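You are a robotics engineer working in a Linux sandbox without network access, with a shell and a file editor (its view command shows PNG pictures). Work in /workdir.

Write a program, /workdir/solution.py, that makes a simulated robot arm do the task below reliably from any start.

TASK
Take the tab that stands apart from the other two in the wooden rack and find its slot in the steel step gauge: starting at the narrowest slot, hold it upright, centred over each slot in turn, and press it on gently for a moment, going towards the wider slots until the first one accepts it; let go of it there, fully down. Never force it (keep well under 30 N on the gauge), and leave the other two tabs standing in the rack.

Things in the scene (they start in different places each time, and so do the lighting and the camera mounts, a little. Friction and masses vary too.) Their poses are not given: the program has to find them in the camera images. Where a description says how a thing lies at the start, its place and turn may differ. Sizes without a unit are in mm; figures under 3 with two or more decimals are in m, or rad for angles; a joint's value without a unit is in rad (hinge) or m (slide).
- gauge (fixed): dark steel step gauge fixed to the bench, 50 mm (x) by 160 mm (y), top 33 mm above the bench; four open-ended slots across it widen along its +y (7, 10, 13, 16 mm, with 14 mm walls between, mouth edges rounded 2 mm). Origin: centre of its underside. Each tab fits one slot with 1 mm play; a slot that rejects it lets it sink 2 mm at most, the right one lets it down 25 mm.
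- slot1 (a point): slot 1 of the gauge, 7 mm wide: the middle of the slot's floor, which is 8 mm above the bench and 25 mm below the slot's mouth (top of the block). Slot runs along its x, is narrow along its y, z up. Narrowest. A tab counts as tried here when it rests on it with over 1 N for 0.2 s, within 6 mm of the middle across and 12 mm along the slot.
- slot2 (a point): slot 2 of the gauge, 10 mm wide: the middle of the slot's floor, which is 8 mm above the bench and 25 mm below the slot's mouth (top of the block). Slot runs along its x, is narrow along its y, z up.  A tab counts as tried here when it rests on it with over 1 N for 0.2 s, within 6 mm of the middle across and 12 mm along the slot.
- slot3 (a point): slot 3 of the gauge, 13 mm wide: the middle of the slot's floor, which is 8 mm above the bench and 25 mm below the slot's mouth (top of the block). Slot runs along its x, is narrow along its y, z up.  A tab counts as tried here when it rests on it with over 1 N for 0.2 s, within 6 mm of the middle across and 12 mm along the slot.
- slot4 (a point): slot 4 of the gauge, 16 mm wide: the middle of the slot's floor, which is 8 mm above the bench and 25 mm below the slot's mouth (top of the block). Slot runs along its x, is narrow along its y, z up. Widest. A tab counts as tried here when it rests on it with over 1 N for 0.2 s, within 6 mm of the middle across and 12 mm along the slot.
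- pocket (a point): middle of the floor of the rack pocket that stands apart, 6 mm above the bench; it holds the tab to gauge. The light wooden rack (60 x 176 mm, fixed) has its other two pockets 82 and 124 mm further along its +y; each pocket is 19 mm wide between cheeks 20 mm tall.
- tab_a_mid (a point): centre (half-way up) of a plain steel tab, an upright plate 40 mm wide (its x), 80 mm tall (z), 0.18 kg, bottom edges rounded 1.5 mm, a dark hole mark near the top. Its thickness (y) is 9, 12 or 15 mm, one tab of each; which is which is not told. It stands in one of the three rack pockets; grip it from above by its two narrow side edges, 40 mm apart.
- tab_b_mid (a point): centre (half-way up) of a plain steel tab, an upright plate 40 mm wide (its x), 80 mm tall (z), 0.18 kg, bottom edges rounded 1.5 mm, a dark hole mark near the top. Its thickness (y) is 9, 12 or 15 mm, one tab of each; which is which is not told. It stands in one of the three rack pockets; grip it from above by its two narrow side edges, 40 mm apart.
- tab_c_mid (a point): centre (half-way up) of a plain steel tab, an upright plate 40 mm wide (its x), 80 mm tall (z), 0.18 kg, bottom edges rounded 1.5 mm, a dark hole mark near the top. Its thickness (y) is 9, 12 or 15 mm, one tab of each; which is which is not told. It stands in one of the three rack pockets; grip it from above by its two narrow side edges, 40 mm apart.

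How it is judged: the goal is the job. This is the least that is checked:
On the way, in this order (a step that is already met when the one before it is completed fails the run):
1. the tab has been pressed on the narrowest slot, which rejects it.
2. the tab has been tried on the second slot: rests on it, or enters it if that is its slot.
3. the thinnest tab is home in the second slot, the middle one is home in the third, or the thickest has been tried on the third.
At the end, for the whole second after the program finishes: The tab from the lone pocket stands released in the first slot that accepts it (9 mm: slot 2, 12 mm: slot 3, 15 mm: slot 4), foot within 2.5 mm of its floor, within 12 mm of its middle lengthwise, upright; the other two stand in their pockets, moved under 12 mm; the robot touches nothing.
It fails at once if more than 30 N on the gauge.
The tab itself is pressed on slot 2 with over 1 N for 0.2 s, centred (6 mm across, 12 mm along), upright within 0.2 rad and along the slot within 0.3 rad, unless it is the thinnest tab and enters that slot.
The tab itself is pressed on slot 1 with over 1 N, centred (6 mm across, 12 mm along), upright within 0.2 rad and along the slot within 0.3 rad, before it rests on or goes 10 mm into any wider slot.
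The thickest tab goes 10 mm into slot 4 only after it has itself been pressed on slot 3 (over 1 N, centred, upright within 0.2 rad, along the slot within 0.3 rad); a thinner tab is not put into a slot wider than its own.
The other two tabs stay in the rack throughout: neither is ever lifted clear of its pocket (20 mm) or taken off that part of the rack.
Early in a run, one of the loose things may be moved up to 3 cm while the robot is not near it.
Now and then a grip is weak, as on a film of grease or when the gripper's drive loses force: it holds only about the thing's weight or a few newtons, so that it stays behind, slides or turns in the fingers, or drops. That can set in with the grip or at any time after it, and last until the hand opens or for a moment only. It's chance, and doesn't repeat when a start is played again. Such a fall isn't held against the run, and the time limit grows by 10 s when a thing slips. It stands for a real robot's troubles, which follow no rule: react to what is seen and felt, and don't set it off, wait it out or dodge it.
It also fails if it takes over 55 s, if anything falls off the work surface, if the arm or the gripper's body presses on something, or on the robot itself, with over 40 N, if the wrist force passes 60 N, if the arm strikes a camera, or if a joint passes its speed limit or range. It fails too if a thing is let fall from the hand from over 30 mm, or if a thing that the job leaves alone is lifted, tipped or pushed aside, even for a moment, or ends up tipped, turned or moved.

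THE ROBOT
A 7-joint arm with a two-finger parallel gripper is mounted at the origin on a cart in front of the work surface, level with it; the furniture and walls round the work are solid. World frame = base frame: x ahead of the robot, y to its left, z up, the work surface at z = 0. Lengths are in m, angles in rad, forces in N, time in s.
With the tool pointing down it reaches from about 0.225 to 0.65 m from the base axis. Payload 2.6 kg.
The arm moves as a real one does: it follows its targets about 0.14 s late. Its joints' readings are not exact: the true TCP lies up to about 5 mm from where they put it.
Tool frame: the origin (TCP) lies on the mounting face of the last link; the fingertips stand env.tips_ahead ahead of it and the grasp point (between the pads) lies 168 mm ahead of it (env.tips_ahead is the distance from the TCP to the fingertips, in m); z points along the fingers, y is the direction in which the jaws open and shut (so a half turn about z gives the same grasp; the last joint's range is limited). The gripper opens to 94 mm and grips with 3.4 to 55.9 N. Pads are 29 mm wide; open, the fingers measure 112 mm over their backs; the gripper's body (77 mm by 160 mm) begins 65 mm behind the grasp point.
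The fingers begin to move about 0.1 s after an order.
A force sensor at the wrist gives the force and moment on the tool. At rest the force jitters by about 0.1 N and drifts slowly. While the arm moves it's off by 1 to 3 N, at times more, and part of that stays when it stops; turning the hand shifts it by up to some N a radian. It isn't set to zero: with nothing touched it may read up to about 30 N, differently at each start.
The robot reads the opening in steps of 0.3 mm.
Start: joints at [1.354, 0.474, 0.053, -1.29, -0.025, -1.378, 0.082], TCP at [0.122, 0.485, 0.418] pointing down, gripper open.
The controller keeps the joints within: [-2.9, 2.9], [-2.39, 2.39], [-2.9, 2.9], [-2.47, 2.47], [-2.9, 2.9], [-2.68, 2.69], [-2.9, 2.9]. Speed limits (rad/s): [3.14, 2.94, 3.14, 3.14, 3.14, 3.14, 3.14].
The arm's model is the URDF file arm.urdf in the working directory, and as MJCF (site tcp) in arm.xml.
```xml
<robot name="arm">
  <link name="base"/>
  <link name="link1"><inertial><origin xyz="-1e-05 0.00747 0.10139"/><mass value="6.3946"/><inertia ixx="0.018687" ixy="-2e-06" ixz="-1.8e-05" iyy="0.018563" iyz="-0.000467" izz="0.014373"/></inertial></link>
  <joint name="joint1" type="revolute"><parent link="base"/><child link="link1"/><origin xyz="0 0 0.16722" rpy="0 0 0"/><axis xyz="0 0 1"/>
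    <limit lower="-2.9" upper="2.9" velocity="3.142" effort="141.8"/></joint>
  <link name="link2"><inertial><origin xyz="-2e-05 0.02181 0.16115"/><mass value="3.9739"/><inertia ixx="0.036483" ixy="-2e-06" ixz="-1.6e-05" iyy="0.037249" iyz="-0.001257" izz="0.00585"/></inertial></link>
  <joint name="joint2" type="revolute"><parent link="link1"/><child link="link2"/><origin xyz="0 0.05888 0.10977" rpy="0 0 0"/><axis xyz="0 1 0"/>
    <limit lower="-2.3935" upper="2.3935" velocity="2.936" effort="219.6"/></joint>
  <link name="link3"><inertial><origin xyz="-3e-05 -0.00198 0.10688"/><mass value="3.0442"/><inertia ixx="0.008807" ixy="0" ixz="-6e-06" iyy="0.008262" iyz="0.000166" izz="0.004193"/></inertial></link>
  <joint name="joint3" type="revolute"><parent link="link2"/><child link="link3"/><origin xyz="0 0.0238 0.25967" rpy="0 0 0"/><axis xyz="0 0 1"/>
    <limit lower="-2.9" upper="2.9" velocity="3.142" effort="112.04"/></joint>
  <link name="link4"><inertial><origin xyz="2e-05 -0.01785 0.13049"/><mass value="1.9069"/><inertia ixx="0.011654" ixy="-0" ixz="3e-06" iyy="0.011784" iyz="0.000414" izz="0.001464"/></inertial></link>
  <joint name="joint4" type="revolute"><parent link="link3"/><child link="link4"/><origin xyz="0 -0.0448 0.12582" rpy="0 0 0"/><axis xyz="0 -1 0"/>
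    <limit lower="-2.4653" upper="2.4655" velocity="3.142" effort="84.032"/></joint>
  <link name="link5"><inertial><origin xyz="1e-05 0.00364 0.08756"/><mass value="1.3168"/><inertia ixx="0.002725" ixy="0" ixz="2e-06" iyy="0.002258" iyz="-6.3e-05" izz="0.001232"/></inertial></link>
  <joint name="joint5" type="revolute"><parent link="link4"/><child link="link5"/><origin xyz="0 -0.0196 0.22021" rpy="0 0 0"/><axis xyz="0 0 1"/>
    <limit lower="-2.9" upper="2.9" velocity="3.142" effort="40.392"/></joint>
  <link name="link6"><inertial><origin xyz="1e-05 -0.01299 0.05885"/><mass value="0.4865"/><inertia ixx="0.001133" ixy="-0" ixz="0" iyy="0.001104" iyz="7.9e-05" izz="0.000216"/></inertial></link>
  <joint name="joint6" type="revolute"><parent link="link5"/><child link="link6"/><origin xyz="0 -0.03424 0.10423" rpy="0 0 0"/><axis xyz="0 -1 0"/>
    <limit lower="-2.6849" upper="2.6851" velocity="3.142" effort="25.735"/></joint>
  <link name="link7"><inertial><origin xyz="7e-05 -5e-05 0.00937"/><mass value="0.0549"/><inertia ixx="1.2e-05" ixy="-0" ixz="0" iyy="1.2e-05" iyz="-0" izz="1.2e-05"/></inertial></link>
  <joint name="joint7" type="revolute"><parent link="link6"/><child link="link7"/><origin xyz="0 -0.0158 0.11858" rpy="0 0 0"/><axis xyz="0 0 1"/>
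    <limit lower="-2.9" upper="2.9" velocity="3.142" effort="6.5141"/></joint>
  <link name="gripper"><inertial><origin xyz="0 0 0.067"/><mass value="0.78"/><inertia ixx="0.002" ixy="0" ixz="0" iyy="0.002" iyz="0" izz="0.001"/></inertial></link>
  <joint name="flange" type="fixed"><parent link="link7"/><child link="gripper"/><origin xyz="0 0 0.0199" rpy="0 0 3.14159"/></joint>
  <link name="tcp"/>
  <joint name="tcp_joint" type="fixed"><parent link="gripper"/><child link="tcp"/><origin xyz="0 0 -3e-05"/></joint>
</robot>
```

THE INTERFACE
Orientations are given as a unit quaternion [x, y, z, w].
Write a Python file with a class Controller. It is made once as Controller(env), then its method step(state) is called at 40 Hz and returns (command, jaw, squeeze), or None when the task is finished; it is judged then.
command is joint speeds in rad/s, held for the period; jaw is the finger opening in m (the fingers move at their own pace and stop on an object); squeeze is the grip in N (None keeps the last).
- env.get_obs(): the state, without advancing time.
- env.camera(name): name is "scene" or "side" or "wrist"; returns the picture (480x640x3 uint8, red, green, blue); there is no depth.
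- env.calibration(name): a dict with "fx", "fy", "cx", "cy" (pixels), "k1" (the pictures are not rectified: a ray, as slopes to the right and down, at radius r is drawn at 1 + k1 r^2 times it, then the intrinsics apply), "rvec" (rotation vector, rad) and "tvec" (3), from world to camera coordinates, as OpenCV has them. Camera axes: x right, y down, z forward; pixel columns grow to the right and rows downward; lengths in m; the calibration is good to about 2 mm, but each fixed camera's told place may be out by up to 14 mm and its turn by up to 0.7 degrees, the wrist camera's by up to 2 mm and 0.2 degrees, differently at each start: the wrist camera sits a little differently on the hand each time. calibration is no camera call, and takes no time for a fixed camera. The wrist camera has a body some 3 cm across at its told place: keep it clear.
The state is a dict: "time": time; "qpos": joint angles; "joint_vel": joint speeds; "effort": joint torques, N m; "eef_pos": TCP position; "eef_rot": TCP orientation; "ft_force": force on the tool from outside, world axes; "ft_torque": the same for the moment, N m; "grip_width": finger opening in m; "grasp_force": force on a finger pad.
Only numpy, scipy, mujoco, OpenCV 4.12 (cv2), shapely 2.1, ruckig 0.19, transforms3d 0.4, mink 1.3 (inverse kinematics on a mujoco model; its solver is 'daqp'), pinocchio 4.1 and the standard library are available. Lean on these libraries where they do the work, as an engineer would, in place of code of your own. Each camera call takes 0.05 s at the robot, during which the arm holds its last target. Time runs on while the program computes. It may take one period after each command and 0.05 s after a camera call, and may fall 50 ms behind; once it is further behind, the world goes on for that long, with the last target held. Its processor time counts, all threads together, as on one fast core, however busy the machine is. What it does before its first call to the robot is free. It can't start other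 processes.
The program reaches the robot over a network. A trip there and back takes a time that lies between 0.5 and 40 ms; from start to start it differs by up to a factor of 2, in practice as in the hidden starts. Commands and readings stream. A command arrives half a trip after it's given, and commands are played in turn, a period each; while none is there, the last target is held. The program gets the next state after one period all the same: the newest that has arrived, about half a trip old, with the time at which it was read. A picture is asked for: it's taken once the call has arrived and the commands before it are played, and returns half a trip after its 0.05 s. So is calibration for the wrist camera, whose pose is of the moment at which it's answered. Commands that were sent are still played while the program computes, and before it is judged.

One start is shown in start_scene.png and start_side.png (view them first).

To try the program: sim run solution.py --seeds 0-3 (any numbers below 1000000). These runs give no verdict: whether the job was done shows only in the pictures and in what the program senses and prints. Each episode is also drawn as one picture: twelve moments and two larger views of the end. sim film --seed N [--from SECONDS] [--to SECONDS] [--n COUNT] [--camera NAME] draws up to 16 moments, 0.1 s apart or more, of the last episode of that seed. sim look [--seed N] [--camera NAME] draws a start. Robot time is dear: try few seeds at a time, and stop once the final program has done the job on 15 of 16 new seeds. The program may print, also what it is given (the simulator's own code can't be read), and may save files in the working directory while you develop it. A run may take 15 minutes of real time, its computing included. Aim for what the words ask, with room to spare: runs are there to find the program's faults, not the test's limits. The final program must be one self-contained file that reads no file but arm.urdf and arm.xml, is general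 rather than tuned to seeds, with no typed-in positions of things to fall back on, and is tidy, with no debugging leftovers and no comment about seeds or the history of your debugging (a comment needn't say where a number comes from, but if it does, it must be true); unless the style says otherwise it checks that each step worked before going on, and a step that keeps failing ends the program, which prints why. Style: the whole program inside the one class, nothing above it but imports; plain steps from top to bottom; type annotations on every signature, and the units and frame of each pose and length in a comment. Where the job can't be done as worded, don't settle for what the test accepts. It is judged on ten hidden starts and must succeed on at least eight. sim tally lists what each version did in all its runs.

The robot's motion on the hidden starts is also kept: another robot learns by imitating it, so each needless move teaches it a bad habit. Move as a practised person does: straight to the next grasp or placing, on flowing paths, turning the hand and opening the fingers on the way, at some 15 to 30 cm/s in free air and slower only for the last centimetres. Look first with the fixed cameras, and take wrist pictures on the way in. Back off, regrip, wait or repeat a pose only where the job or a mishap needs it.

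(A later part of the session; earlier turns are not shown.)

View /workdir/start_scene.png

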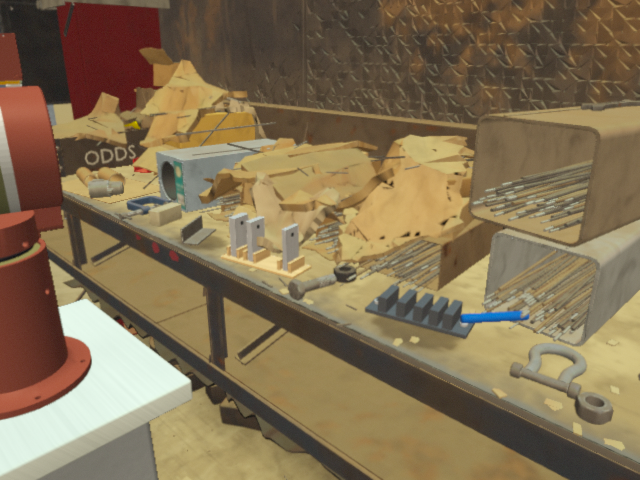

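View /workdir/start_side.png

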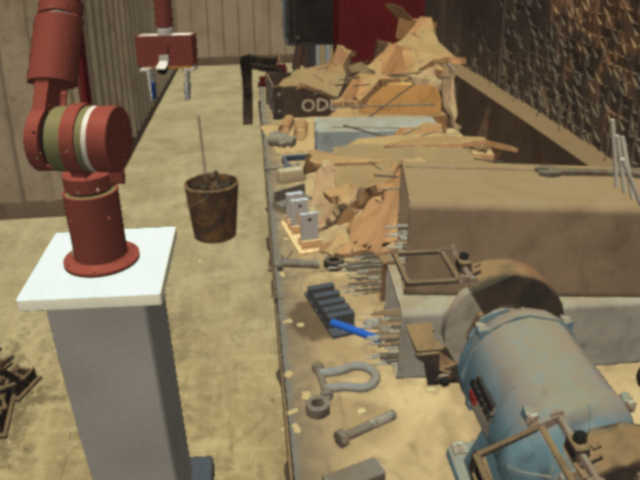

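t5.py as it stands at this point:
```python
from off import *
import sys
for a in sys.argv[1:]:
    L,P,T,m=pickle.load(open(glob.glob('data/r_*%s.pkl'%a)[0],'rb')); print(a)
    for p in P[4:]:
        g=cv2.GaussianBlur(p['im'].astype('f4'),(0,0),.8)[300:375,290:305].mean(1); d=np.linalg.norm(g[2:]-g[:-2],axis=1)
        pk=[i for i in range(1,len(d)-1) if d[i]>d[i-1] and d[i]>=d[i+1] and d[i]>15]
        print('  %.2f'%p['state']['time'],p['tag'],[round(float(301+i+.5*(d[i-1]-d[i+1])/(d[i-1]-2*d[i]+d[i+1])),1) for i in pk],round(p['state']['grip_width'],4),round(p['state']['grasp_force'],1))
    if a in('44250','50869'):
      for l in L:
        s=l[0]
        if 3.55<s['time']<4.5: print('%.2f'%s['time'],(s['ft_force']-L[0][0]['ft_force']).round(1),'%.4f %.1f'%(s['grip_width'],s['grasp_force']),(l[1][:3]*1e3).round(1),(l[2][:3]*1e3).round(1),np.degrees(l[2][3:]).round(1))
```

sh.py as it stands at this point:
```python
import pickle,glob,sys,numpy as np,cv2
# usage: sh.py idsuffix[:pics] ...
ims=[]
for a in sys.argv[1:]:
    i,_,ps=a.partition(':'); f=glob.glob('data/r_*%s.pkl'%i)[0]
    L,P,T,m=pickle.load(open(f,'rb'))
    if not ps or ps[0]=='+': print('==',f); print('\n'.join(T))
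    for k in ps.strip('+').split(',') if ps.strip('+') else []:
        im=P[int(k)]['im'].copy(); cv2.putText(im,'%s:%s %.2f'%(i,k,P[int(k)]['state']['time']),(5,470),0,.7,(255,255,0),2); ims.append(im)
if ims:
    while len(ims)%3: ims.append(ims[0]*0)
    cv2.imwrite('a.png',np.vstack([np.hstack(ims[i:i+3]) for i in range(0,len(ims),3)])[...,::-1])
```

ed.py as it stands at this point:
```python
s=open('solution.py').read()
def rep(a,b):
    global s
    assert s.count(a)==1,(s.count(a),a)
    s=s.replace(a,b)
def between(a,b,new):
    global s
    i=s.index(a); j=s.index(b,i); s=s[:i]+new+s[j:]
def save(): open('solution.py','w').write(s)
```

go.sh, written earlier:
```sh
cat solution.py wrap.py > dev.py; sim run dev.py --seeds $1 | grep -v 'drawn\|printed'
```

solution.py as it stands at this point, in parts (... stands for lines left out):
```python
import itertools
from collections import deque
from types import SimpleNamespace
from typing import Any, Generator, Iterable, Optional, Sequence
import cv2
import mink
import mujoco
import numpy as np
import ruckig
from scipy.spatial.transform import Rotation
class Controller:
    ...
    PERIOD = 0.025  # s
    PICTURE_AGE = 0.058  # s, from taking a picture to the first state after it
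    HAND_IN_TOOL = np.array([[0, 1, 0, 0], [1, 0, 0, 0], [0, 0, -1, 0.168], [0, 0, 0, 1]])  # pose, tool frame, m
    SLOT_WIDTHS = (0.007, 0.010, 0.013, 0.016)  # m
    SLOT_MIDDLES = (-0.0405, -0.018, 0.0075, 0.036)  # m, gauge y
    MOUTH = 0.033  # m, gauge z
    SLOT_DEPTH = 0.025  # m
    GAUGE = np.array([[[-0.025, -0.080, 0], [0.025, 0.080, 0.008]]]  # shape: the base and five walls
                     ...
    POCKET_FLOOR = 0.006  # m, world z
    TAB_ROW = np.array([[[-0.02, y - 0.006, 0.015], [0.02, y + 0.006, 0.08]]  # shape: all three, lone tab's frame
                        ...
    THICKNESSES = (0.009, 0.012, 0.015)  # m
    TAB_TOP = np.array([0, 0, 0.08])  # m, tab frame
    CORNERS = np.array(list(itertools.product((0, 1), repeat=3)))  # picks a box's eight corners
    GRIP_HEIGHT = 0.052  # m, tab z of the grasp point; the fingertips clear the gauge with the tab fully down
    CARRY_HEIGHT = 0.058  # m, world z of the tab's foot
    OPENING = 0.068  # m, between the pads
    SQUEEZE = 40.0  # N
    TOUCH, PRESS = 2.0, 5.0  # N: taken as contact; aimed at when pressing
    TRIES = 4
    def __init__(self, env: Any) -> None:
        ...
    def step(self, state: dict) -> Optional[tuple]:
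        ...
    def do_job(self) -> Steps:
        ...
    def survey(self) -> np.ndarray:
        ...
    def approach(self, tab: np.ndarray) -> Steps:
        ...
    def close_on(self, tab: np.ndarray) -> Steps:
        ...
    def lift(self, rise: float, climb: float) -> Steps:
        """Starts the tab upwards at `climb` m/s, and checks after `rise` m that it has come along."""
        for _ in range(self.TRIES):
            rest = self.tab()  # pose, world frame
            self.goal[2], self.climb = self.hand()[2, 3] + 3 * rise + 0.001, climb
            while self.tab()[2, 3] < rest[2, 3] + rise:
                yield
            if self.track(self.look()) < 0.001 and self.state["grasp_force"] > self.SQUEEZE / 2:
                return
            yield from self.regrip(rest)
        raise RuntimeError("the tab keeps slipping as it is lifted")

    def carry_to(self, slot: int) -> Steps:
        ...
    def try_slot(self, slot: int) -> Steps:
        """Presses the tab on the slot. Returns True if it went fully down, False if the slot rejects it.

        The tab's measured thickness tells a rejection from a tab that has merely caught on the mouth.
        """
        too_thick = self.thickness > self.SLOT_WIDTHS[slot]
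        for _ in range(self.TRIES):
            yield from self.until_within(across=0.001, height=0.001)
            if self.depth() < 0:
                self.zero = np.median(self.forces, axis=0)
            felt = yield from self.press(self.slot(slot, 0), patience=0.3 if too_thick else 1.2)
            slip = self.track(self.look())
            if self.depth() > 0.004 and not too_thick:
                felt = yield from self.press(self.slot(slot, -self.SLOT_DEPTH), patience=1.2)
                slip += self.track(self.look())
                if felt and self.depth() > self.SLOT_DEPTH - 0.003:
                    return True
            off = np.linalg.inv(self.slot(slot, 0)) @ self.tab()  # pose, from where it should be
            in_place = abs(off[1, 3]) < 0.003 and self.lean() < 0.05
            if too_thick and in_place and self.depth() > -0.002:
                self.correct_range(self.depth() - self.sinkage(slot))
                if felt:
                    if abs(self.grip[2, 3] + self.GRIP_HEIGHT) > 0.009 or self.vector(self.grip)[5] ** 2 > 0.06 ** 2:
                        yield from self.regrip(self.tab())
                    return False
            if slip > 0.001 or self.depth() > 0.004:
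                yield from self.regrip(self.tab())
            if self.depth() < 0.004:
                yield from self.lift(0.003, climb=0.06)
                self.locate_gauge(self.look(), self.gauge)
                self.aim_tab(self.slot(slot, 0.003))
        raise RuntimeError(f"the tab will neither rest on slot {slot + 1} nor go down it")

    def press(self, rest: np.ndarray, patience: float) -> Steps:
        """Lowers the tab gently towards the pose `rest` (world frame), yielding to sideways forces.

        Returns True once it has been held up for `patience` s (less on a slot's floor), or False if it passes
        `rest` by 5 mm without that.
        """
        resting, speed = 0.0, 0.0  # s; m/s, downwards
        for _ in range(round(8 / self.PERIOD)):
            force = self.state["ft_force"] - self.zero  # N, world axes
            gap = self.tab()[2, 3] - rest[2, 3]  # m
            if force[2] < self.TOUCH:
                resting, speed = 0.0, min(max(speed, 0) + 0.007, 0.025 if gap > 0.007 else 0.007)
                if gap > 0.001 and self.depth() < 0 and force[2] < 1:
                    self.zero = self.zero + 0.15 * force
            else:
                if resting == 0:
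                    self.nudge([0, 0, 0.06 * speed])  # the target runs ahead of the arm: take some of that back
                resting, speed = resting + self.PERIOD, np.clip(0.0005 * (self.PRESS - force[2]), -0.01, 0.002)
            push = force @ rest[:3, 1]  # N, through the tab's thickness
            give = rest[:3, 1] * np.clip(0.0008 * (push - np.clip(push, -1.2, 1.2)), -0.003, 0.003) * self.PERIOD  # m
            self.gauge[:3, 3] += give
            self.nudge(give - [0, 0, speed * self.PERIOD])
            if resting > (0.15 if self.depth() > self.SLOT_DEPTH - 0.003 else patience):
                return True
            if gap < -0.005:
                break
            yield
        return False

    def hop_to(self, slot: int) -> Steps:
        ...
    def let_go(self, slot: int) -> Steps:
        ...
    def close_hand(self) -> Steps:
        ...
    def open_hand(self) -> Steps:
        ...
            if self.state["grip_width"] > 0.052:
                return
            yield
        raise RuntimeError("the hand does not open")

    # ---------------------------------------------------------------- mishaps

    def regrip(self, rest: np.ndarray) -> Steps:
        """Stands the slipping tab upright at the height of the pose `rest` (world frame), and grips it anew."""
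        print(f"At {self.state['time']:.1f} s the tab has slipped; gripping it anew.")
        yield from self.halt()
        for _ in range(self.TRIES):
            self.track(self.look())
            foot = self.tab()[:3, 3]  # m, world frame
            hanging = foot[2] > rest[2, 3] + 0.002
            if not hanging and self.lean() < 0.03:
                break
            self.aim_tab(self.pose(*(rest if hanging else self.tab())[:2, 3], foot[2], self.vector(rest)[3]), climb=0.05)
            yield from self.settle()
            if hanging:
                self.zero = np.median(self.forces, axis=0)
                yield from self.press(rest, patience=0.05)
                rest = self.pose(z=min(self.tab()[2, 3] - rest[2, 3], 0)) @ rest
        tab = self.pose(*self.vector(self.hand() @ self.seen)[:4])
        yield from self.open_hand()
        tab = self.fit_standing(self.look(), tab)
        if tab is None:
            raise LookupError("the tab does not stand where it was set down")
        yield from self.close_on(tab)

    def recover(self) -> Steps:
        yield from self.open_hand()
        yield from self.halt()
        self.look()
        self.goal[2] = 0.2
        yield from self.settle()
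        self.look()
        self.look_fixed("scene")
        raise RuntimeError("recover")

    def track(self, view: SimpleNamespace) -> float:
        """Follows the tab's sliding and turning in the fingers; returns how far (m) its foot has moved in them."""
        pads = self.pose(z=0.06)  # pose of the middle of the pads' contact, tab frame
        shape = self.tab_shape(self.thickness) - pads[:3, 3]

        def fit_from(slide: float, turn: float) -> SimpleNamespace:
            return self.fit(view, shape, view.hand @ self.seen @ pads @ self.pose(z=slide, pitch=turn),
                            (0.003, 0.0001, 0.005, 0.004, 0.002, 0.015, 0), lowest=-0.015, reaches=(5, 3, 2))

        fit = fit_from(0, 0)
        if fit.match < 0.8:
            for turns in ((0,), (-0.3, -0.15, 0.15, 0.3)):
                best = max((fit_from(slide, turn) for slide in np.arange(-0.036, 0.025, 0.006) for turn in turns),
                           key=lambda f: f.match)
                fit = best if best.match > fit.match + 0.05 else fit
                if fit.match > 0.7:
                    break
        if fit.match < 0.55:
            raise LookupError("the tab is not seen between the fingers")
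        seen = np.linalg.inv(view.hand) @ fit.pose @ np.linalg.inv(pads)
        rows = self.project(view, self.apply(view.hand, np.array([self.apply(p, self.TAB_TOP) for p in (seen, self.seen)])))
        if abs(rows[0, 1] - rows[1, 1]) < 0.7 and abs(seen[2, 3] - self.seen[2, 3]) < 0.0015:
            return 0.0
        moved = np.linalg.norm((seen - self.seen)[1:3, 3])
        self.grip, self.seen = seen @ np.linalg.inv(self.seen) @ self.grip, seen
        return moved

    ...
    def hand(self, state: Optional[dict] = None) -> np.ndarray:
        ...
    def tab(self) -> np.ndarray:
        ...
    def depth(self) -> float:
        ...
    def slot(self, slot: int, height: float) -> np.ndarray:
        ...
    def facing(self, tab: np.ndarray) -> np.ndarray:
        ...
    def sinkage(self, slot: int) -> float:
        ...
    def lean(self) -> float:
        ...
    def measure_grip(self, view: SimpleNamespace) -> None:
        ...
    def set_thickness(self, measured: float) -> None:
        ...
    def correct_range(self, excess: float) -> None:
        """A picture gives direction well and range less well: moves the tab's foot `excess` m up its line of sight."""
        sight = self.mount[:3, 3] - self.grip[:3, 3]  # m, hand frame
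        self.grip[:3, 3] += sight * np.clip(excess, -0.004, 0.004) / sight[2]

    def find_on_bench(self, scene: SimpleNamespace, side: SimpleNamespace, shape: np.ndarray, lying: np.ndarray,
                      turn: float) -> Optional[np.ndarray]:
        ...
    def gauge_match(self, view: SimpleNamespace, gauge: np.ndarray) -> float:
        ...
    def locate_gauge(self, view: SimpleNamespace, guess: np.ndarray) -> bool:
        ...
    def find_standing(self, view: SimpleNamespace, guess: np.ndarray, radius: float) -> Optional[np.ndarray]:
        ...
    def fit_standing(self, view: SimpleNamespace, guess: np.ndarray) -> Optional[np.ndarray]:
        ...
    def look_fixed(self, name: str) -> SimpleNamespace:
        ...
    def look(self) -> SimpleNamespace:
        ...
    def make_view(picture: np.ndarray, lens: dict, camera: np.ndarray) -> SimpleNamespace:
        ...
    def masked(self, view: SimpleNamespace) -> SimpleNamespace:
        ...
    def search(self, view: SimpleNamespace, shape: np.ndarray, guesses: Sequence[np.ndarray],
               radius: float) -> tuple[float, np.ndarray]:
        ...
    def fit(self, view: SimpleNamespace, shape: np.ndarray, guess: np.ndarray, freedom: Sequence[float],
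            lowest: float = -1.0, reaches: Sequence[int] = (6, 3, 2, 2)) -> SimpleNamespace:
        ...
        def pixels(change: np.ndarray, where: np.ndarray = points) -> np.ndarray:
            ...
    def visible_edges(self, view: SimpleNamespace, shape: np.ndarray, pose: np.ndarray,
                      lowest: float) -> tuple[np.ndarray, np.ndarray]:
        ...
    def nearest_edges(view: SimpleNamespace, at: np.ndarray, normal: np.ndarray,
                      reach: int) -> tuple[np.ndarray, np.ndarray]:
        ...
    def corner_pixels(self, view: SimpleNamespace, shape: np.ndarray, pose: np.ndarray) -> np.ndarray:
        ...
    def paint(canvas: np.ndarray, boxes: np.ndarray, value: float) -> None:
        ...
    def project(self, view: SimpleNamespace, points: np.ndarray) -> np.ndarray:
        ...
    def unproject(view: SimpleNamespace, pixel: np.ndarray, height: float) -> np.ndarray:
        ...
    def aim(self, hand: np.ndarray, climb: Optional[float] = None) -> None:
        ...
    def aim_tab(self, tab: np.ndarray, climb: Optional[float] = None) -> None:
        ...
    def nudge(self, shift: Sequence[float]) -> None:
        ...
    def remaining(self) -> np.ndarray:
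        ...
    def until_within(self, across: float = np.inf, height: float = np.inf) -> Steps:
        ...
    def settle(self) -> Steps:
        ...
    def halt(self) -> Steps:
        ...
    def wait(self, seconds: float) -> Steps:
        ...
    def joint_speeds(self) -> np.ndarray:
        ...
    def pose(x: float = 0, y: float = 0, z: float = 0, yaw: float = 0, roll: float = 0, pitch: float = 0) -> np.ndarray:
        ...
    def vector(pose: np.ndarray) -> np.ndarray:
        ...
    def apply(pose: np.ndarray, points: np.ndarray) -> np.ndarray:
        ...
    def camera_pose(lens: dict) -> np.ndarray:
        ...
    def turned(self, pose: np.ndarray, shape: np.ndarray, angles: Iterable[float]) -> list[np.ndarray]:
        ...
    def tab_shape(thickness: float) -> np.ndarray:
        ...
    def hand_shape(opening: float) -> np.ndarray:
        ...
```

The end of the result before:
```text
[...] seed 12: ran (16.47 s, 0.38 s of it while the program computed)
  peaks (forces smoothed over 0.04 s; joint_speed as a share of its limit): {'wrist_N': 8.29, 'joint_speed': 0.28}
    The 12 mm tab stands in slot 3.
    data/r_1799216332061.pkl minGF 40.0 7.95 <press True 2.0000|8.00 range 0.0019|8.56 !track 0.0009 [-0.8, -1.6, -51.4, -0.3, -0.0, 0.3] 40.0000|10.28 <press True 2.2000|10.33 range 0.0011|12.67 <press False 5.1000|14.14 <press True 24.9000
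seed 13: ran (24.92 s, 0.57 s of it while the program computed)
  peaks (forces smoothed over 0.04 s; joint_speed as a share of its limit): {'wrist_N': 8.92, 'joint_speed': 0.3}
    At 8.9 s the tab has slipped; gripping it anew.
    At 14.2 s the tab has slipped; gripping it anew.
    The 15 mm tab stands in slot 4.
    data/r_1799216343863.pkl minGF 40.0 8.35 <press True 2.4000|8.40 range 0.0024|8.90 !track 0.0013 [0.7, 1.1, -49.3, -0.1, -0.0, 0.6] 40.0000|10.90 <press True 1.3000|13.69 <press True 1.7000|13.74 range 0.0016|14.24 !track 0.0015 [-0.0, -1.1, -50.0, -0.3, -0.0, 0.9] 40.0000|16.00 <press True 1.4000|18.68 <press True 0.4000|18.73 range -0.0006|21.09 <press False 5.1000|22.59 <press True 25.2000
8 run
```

```bash
cd /workdir; python3 t5.py 08430 28096 37517 10994; python3 sh.py 08430:+9,10,11,12,13,14 37517:-6,-5,-4,-3,-2,-1 28096:9,10,11,12,13,14 | tail -45;  python3 sh.py 37517 | tail -42
```

View /workdir/a.png

```text
08430
  3.98 close_on [326.4, 356.3] 0.0398 40.1
  4.41 lift [326.4, 356.3] 0.0398 40.0
  4.91 carry_to [326.4, 356.3] 0.0398 40.0
  6.09 carry_to [326.4, 356.5] 0.0398 40.0
  6.64 carry_to [326.3, 356.3] 0.0398 40.0
  8.14 try_slot [326.4, 356.3] 0.0398 40.0
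  8.65 lift [326.3, 356.3] 0.0398 40.0
  8.95 regrip [326.3, 356.3] 0.0398 40.0
  10.72 regrip [326.5, 356.4] 0.0398 40.0
  10.97 regrip [304.5, 337.4] 0.0566 0.0
  11.28 recover [311.7] 0.0679 0.0
  14.08 recover [] 0.0681 0.0
  14.13 recover [303.5, 337.3] 0.0681 0.0
28096
  4.24 close_on [325.7, 354.7, 366.8] 0.0398 40.2
  4.67 lift [325.6, 354.7, 359.5] 0.0398 40.0
  5.15 carry_to [325.7, 354.8] 0.0398 40.0
  6.28 carry_to [325.8, 354.9, 369.6] 0.0398 40.0
  6.86 carry_to [325.7, 354.9, 367.6] 0.0398 40.0
  8.46 try_slot [326.0, 355.0, 362.4, 371.4] 0.0398 40.0
  8.99 lift [325.7, 354.7, 364.4] 0.0398 40.0
  9.29 regrip [325.7, 355.0, 367.6] 0.0398 40.0
  11.20 regrip [325.7, 355.1, 365.4] 0.0398 40.0
  11.45 regrip [312.6, 342.8, 357.3, 366.5] 0.0566 0.0
  11.76 recover [310.4, 358.0, 366.6] 0.0679 0.0
  14.56 recover [338.5, 344.5] 0.0681 0.0
  14.62 recover [324.5] 0.0681 0.0
37517
  4.45 close_on [320.7, 357.0] 0.0398 40.1
  4.91 lift [320.6, 357.1, 371.7] 0.0398 40.0
  5.38 carry_to [320.6, 357.2, 364.2] 0.0398 40.0
  6.52 carry_to [320.5, 357.0] 0.0398 40.0
  7.04 carry_to [320.4, 357.0, 369.7] 0.0398 40.0
  8.32 try_slot [320.8, 357.0, 370.1] 0.0398 40.0
  8.85 lift [320.4, 356.9] 0.0398 40.0
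  9.16 regrip [320.4, 356.9, 365.9] 0.0398 40.0
  10.93 regrip [320.7, 357.0, 367.8] 0.0398 40.0
  11.18 regrip [321.8, 358.3, 368.0] 0.0566 0.0
  11.64 close_on [326.8, 363.8, 372.4] 0.0398 40.2
  12.02 lift [326.7, 363.7, 369.4] 0.0398 40.0
  13.70 try_slot [326.8, 363.8] 0.0398 40.0
  14.28 lift [326.8, 363.7] 0.0398 40.0
  14.58 regrip [326.7, 363.7] 0.0398 40.0
  16.06 regrip [326.8, 363.8] 0.0398 40.0
  16.32 regrip [338.5, 341.1, 348.1] 0.0566 0.0
  17.99 recover [306.6, 318.8, 350.3] 0.0679 0.0
  19.50 recover [] 0.0681 0.0
  19.55 recover [321.7, 325.6] 0.0681 0.0
10994
  3.88 close_on [321.0, 359.1] 0.0398 40.0
  4.31 lift [321.0, 359.0] 0.0398 40.0
  4.81 carry_to [321.0, 359.1] 0.0398 40.0
  6.36 carry_to [320.9, 359.1] 0.0398 40.0
  6.84 carry_to [320.8, 358.9] 0.0398 40.0
  8.22 try_slot [321.7, 359.6] 0.0398 40.0
  8.74 lift [322.0, 359.9] 0.0398 40.0
  10.28 try_slot [322.9, 360.7] 0.0398 40.0
  10.80 lift [322.9, 361.1] 0.0398 40.0
  12.50 try_slot [323.0, 361.5] 0.0398 40.0
  13.01 lift [321.0, 360.2] 0.0398 40.0
  14.91 try_slot [321.9, 360.8, 366.9] 0.0398 40.0
  16.43 try_slot [322.6, 361.5, 371.5] 0.0398 40.0
  17.42 let_go [304.7, 324.0, 337.8, 356.0, 365.3] 0.0681 0.0
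6.14 track 0.0000 [-1.1, -0.7, -50.6, -0.3, -0.1, 0.2] 40.0000
6.14    fit G [445.8, -237.1, 2.2, 8.2, -0.1, -0.0] m0.86 s1.000
6.14    fit G [445.5, -237.0, 1.2, -172.0, 0.0, -0.0] m0.46 s1.000
6.64 PIC 8
6.69    fit t12 [455.1, -285.2, 108.1, 8.5, -0.3, -0.4] m1.00 s1.000
6.69 track 0.0000 [-1.1, -0.7, -50.6, -0.3, -0.1, 0.2] 40.0000
6.69    fit G [446.2, -238.2, 2.4, 8.3, -0.1, -0.1] m0.99 s1.000
6.69    fit G [446.6, -241.8, 1.6, -171.8, -0.0, -0.0] m0.37 s1.000
6.69 <carry_to None
6.69 >try_slot 0
6.92 >press [452.0, -278.2, 35.4, 8.3, -0.1, -0.1]
8.14 <press True 3.0000
8.14 PIC 9
8.20    fit t12 [452.4, -278.7, 92.4, 8.4, -0.2, -0.3] m1.00 s1.000
8.20 track 0.0000 [-1.1, -0.7, -50.6, -0.3, -0.1, 0.2] 40.0000
8.20 range 0.0029
8.20 <try_slot False
8.20 >hop_to 1
8.20 >lift 0.0020
8.65 PIC 10
8.70    fit t12 [448.5, -276.1, 96.0, 8.4, 0.3, 0.7] m1.00 s1.000
8.70 !track 0.0017 [-1.3, 0.9, -49.3, -0.3, -0.0, 0.7] 40.0000
8.70 >regrip [452.5, -277.9, 35.3, 8.3, -0.2, -0.2]
8.70 >halt
8.95 <halt None
8.95 PIC 11
9.00    fit t12 [451.0, -277.5, 100.4, 8.3, -0.0, 0.5] m1.00 s1.000
9.00 track 0.0000 [-1.3, 0.9, -49.3, -0.3, -0.0, 0.7] 40.0000
9.47 >press [452.5, -277.9, 35.3, 8.3, -0.2, -0.2]
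10.72 <press True 1.8000
10.72 PIC 12
10.78    fit t12 [453.0, -278.1, 93.5, 8.3, -0.0, 0.2] m1.00 s1.000
10.78 track 0.0000 [-1.3, 0.9, -49.3, -0.3, -0.0, 0.7] 40.0000
10.78 >open_hand
10.97 <open_hand None
10.97 PIC 13
11.03    fit t12 [452.7, -273.7, 36.3, 7.2, 0.0, 0.0] m0.23 s1.000
11.03 >recover
11.03 >open_hand
11.03 <open_hand None
11.03 >halt
11.28 <halt None
11.28 PIC 14
14.08 PIC 15
14.13 PIC 16
12.07    fit t15 [459.8, -356.9, 94.4, -13.8, 0.2, 0.5] m1.00 s1.000
12.07 track 0.0000 [0.2, -2.3, -50.2, -0.2, -0.0, 0.0] 40.0000
12.07 <lift None
12.50 <hop_to None
12.50 >try_slot 1
12.62 >press [465.9, -331.6, 33.6, -13.4, -0.0, -0.1]
13.70 <press True 1.4000
13.70 PIC 16
13.75    fit t15 [466.1, -332.0, 91.8, -13.4, -0.2, 0.4] m1.00 s1.000
13.75 track 0.0000 [0.2, -2.3, -50.2, -0.2, -0.0, 0.0] 40.0000
13.75 range 0.0013
13.75 <try_slot False
13.75 >hop_to 2
13.75 >lift 0.0020
14.28 PIC 17
14.33    fit t15 [463.7, -329.5, 94.4, -13.4, 0.4, 0.9] m1.00 s1.000
14.33 !track 0.0014 [0.2, -1.0, -50.1, -0.2, -0.1, 0.9] 40.0000
14.33 >regrip [466.5, -331.7, 33.4, -13.4, -0.2, -0.1]
14.33 >halt
14.58 <halt None
14.58 PIC 18
14.63    fit t15 [465.9, -331.0, 99.0, -13.4, -0.1, 0.9] m1.00 s1.000
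14.63 track 0.0000 [0.2, -1.0, -50.1, -0.2, -0.1, 0.9] 40.0000
15.16 >press [466.5, -331.7, 33.4, -13.4, -0.2, -0.1]
16.06 <press True 1.4000
16.06 PIC 19
16.12    fit t15 [466.8, -332.2, 92.2, -13.4, -0.1, -0.0] m1.00 s1.000
16.12 track 0.0000 [0.2, -1.0, -50.1, -0.2, -0.1, 0.9] 40.0000
16.12 >open_hand
16.32 <open_hand None
16.32 PIC 20
16.37    fit t15 [468.2, -325.6, 32.5, -13.4, 0.0, -0.0] m0.80 s1.000
16.37 >close_on [468.2, -325.6, 32.5, -13.4, 0.0, -0.0]
16.59 >close_hand
17.39 >recover
17.39 >open_hand
17.74 <open_hand None
17.74 >halt
17.99 <halt None
17.99 PIC 21
19.50 PIC 22
19.55 PIC 23
```

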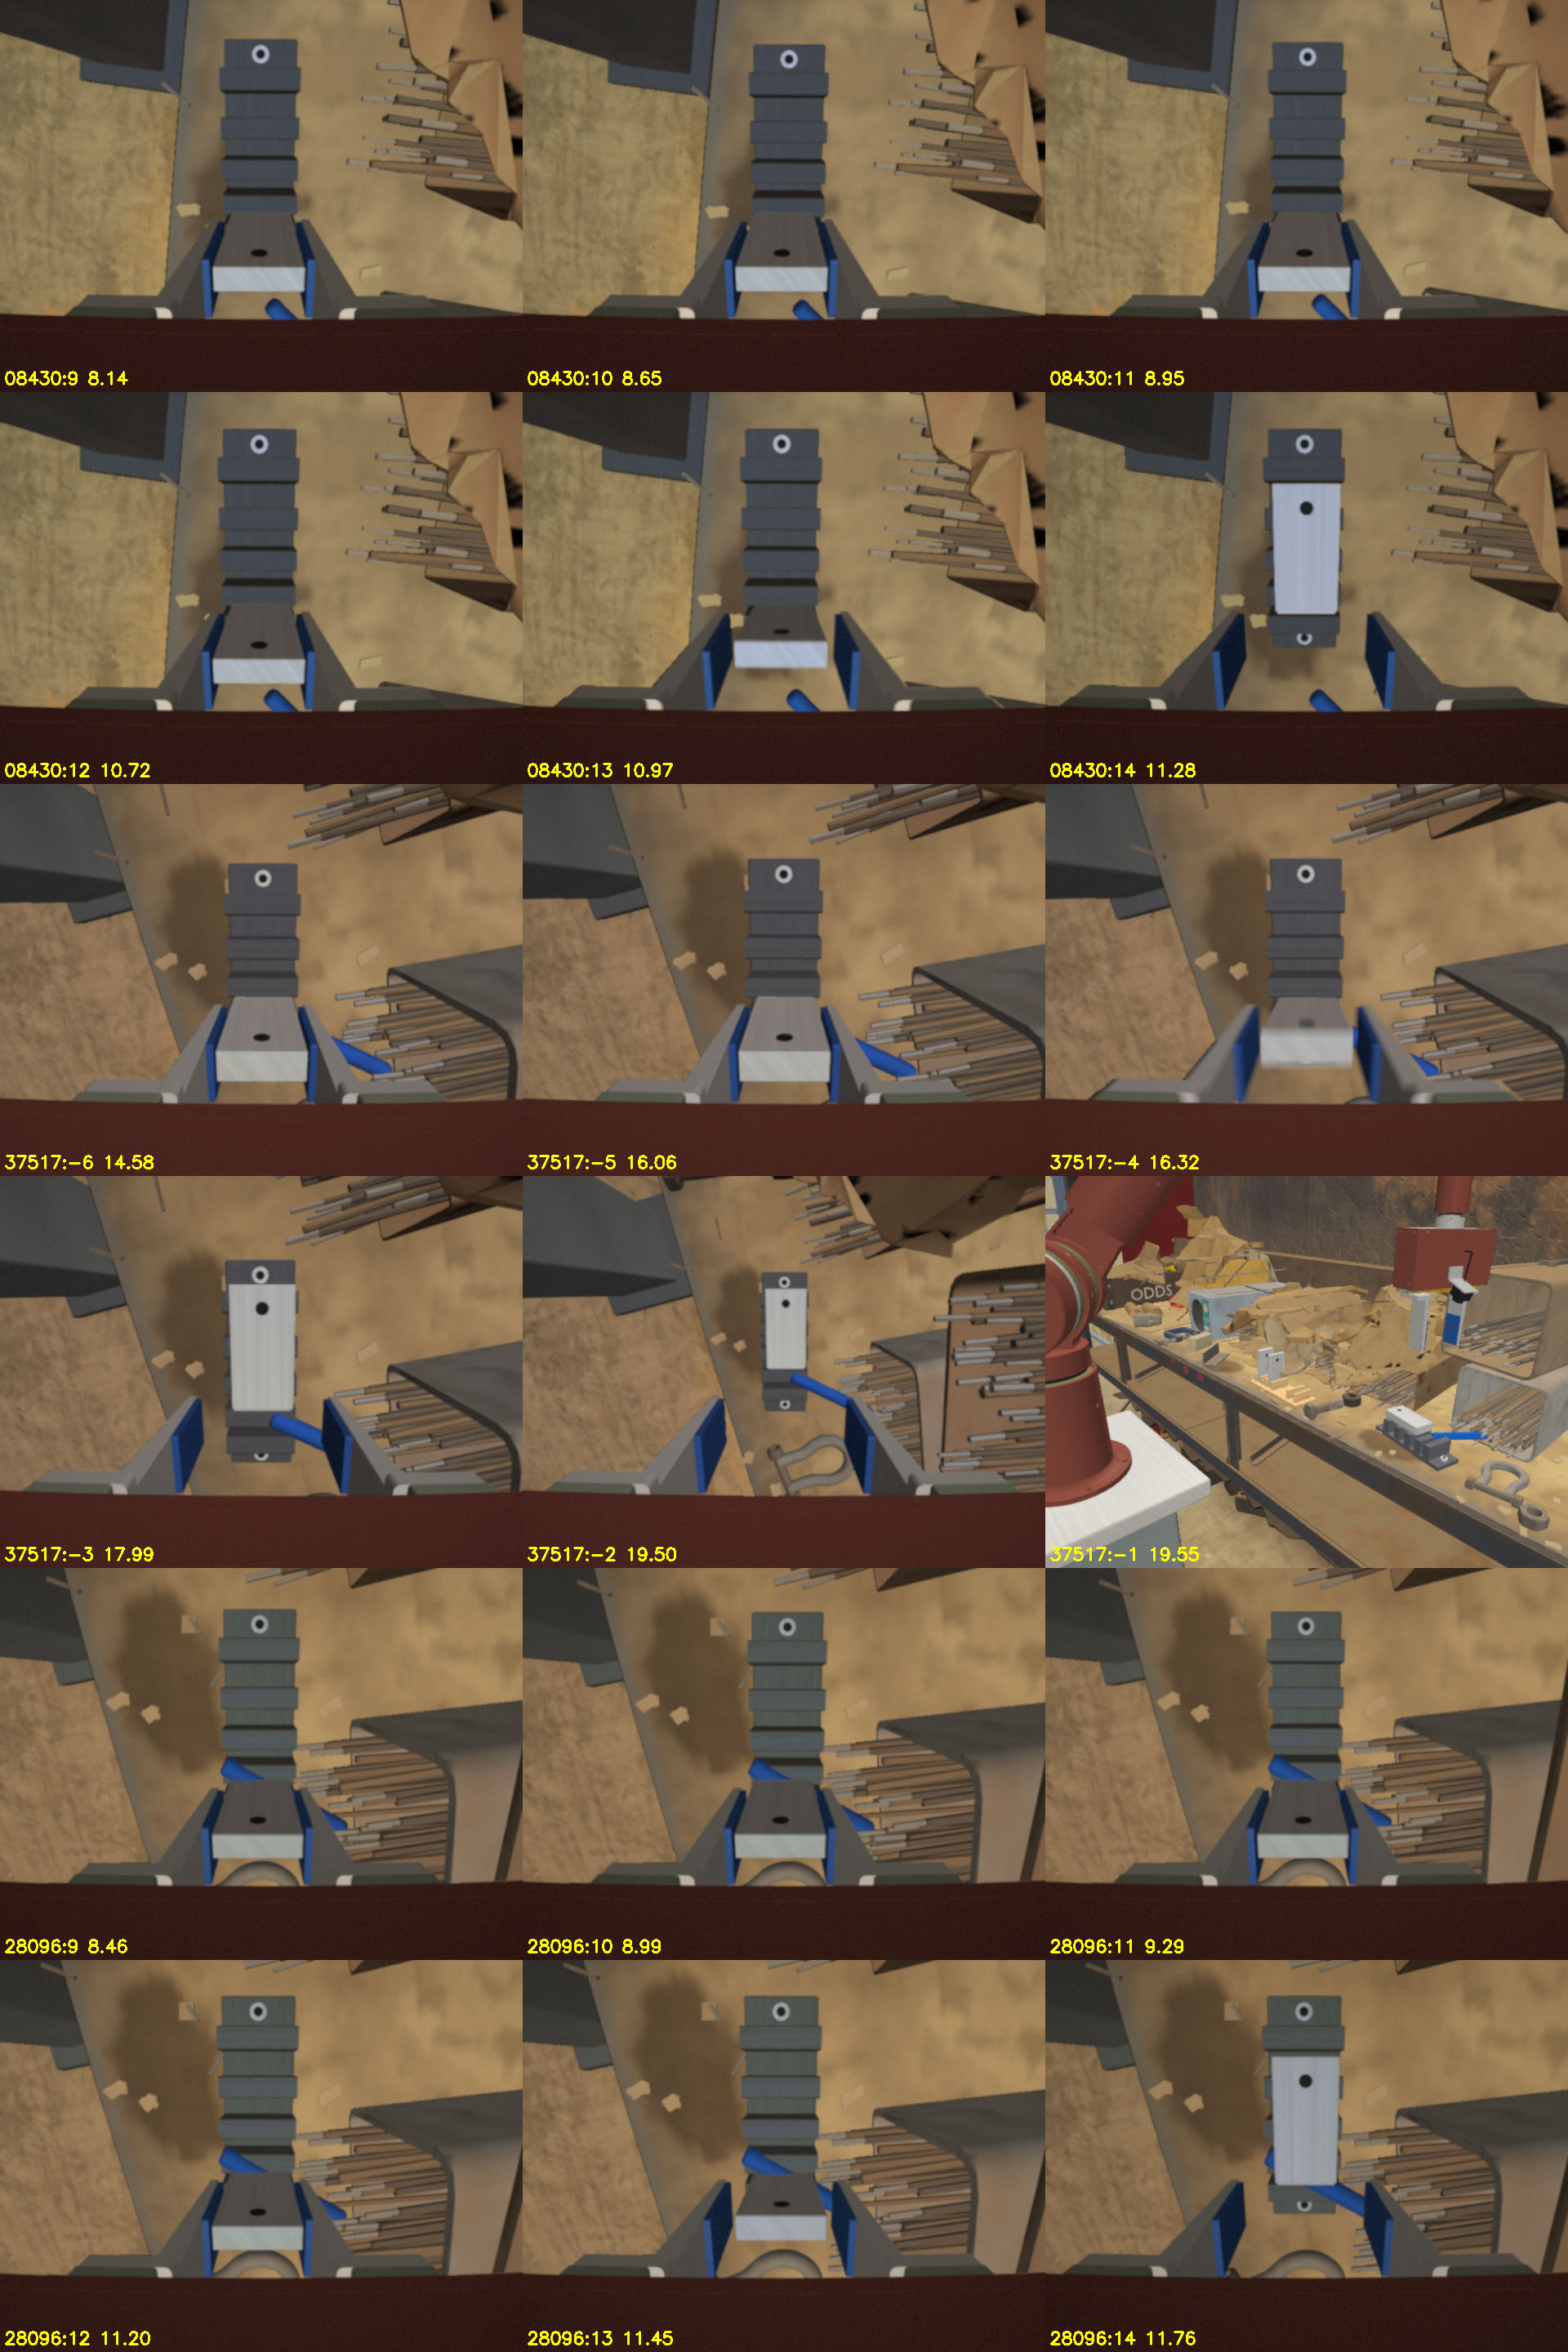

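```bash
cd /workdir; python3 - <<'E'
from ed import *
rep("        self.grip[:3, 3] += sight * np.clip(excess, -0.004, 0.004) / sight[2]","        self.grip = self.pose(*sight * np.clip(excess, -0.005, 0.005) / sight[2]) @ self.grip")
rep('''                return
            yield from self.regrip(rest)
''','''                return
            yield from self.halt()
            self.track(self.look())
            if self.on_mouth(rest) and self.depth() < -0.002:
                return  # it hangs clear after all, and that is safer than letting go of it here
            yield from self.regrip(rest)
''')
rep('''                if felt:
                    if abs(self.grip[2, 3] + self.GRIP_HEIGHT) > 0.009 or self.vector(self.grip)[5] ** 2 > 0.06 ** 2:
                        yield from self.regrip(self.tab())
                    return False
''','''                if felt:
                    return False
''')
rep('''            if gap < -0.005:
                break
''','''            if gap < -0.005 or self.hand()[2, 3] < self.slot(0, 0.013)[2, 3]:  # or the fingertips near the gauge
                break
''')
between("    def regrip(","    def recover(",'''    def regrip(self, rest: np.ndarray) -> Steps:
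        """Stands the slipping tab upright where it rested (pose, world frame), and grips it anew."""
        print(f"At {self.state['time']:.1f} s the tab has slipped; gripping it anew.")
        if self.tab()[2, 3] > rest[2, 3] + 0.002:
            yield from self.set_down(rest)
        for _ in range(self.TRIES):
            if self.lean() > 0.03:
                self.aim_tab(self.upright(self.tab()), climb=0.05)
                yield from self.settle()
                self.track(self.look())
        tab = self.upright(self.hand() @ self.seen)
        if self.on_mouth(rest):
            yield from self.catch_again(tab)
            return
        yield from self.open_hand()
        tab = self.fit_standing(self.look(), tab)
        if tab is None:
            raise LookupError("the tab does not stand where it was set down")
        yield from self.close_on(tab)

    def set_down(self, rest: np.ndarray) -> Steps:
        """Lowers the hanging tab, upright, until it stands at the pose `rest` (world frame)."""
        self.aim_tab(self.pose(z=min(self.tab()[2, 3] - rest[2, 3], 0.02)) @ self.upright(rest), climb=0.08)
        yield from self.settle()
        self.zero = np.median(self.forces, axis=0)
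        yield from self.press(rest, patience=0.05)
        self.track(self.look())

    def catch_again(self, tab: np.ndarray) -> Steps:
        """Opens and shuts the fingers before the tab (pose, world frame) can topple off a slot's rounded mouth."""
        self.jaw, self.gripping = self.OPENING, False
        yield from self.wait(0.075)
        self.jaw = 0.0
        yield from self.wait(0.25)
        yield from self.close_hand()
        view = self.look()
        fit = max((self.fit(view, self.tab_shape(self.thickness), tab @ self.pose(pitch=lean),
                            (0.003, 0.0005, 0.002, 0.004, 0.002, 0.05, 0), lowest=0.045, reaches=(8, 4, 2, 2))
                   for lean in np.linspace(-0.25, 0.25, 11)), key=lambda f: f.match)
        self.update_grip(np.linalg.inv(view.hand) @ fit.pose)

''')
rep('''        self.grip, self.seen = seen @ np.linalg.inv(self.seen) @ self.grip, seen
        return moved
''','''        self.update_grip(seen)
        return moved

    def update_grip(self, seen: np.ndarray) -> None:
        """Moves the tab in the fingers to where it is now seen (pose, hand frame), keeping the range correction."""
        self.grip, self.seen = seen @ np.linalg.inv(self.seen) @ self.grip, seen
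''')
rep('''    def lean(''','''    def on_mouth(self, tab: np.ndarray) -> bool:
        """Whether a tab resting at this pose (world frame) is on top of the gauge."""
        return abs(tab[2, 3] - self.slot(0, 0)[2, 3]) < 0.006

    def upright(self, tab: np.ndarray) -> np.ndarray:
        """The tab's pose (world frame), stood upright about its foot."""
        return self.pose(*self.vector(tab)[:4])

    def lean(''')
save()
E
cp data/r_* old/; rm data/r_*; sh go.sh 14-25
```

```text
seed 14: ran (16.42 s, 0.28 s of it while the program computed)
  peaks (forces smoothed over 0.04 s; joint_speed as a share of its limit): {'wrist_N': 10.19, 'joint_speed': 0.3}
    The 12 mm tab stands in slot 3.
    data/r_1799216543785.pkl minGF 40.0 8.12 <press True 4.1000|8.18 range 0.0039|10.28 <press True 1.4000|10.32 range 0.0003|12.63 <press False 5.1000|14.08 <press True 24.9000
seed 15: ran (16.98 s, 0.56 s of it while the program computed)
  peaks (forces smoothed over 0.04 s; joint_speed as a share of its limit): {'wrist_N': 12.57, 'joint_speed': 0.3}
    The 12 mm tab stands in slot 3.
    data/r_1799216549260.pkl minGF 40.0 8.55 <press True 0.6000|8.61 range 0.0004|10.65 <press True 0.7000|10.71 range -0.0003|13.12 <press False 5.1000|14.63 <press True 25.3000
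seed 16: ran (16.27 s, 0.56 s of it while the program computed)
  peaks (forces smoothed over 0.04 s; joint_speed as a share of its limit): {'wrist_N': 10.63, 'joint_speed': 0.32}
    The 12 mm tab stands in slot 3.
    data/r_1799216545622.pkl minGF 40.0 7.98 <press True 2.7000|8.03 range 0.0025|10.12 <press True 1.3000|10.17 range 0.0002|12.47 <press False 5.1000|13.95 <press True 24.9000
seed 17: ran (14.29 s, 0.28 s of it while the program computed)
  peaks (forces smoothed over 0.04 s; joint_speed as a share of its limit): {'wrist_N': 47.81, 'joint_speed': 0.28}
    The 9 mm tab stands in slot 2.
    data/r_1799216543484.pkl minGF 40.0 8.47 <press True 4.5000|8.54 range 0.0035|10.93 <press False 5.1000|11.94 <press True 22.2000
seed 18: ran (16.64 s, 0.26 s of it while the program computed)
  peaks (forces smoothed over 0.04 s; joint_speed as a share of its limit): {'wrist_N': 11.05, 'joint_speed': 0.35}
    The 12 mm tab stands in slot 3.
    data/r_1799216575230.pkl minGF 40.0 8.29 <press True 3.5000|8.35 range 0.0034|10.45 <press True 1.3000|10.51 range 0.0002|12.83 <press False 5.0000|14.32 <press True 24.9000
seed 19: stopped at 4.10 s: the arm or the gripper's body pressed on something with over 40 N (gripper body/arm wrist3 on duct_top_c1) (4.1 s, 0.37 s of it while the program computed)
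  peaks (forces smoothed over 0.04 s; joint_speed as a share of its limit): {'wrist_N': 45.32, 'joint_speed': 0.41}
seed 20: ran (19.7 s, 0.42 s of it while the program computed)
  peaks (forces smoothed over 0.04 s; joint_speed as a share of its limit): {'wrist_N': 24.44, 'joint_speed': 0.31}
    The 15 mm tab stands in slot 4.
    data/r_1799216581263.pkl minGF 40.0 8.02 <press False 5.1000|8.07 range 0.0052|9.50 <press True -0.2000|9.56 range -0.0002|11.43 <press True 0.2000|11.48 range 0.0001|13.47 <press True 0.9000|13.52 range -0.0001|15.84 <press False 5.1000|17.32 <press True 25.0000
seed 21: ran (19.01 s, 0.41 s of it while the program computed)
  peaks (forces smoothed over 0.04 s; joint_speed as a share of its limit): {'wrist_N': 8.28, 'joint_speed': 0.28}
    The 15 mm tab stands in slot 4.
    data/r_1799216581979.pkl minGF 40.0 8.51 <press True 2.0000|8.57 range 0.0020|10.59 <press True 0.2000|10.64 range 0.0001|12.78 <press True 1.1000|12.82 range 0.0000|15.20 <press False 5.0000|16.68 <press True 24.9000
seed 22: ran (14.97 s, 0.4 s of it while the program computed)
  peaks (forces smoothed over 0.04 s; joint_speed as a share of its limit): {'wrist_N': 9.23, 'joint_speed': 0.29}
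    The 9 mm tab stands in slot 2.
    data/r_1799216581191.pkl minGF 40.0 8.65 <press True 3.5000|8.72 range 0.0024|11.07 <press False 5.1000|12.62 <press True 25.7000
seed 23: ran (19.27 s, 0.21 s of it while the program computed)
  peaks (forces smoothed over 0.04 s; joint_speed as a share of its limit): {'wrist_N': 7.75, 'joint_speed': 0.33}
    The 15 mm tab stands in slot 4.
    data/r_1799216607882.pkl minGF 40.0 8.79 <press True 2.1000|8.85 range 0.0021|10.85 <press True 0.2000|10.90 range 0.0001|13.03 <press True 1.1000|13.08 range 0.0001|15.47 <press False 5.1000|16.94 <press True 24.9000
seed 24: ran (14.79 s, 0.4 s of it while the program computed)
  peaks (forces smoothed over 0.04 s; joint_speed as a share of its limit): {'wrist_N': 6.62, 'joint_speed': 0.24}
    The 9 mm tab stands in slot 2.
    data/r_1799216606802.pkl minGF 40.0 8.55 <press True 2.9000|8.61 range 0.0019|10.96 <press False 5.0000|12.46 <press True 25.3000
seed 25: stopped at 10.52 s: the force at the wrist passed 60 N (10.52 s, 0.38 s of it while the program computed)
  peaks (forces smoothed over 0.04 s; joint_speed as a share of its limit): {'wrist_N': 60.01, 'joint_speed': 0.27}
    At 8.7 s the tab has slipped; gripping it anew.
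12 run
```

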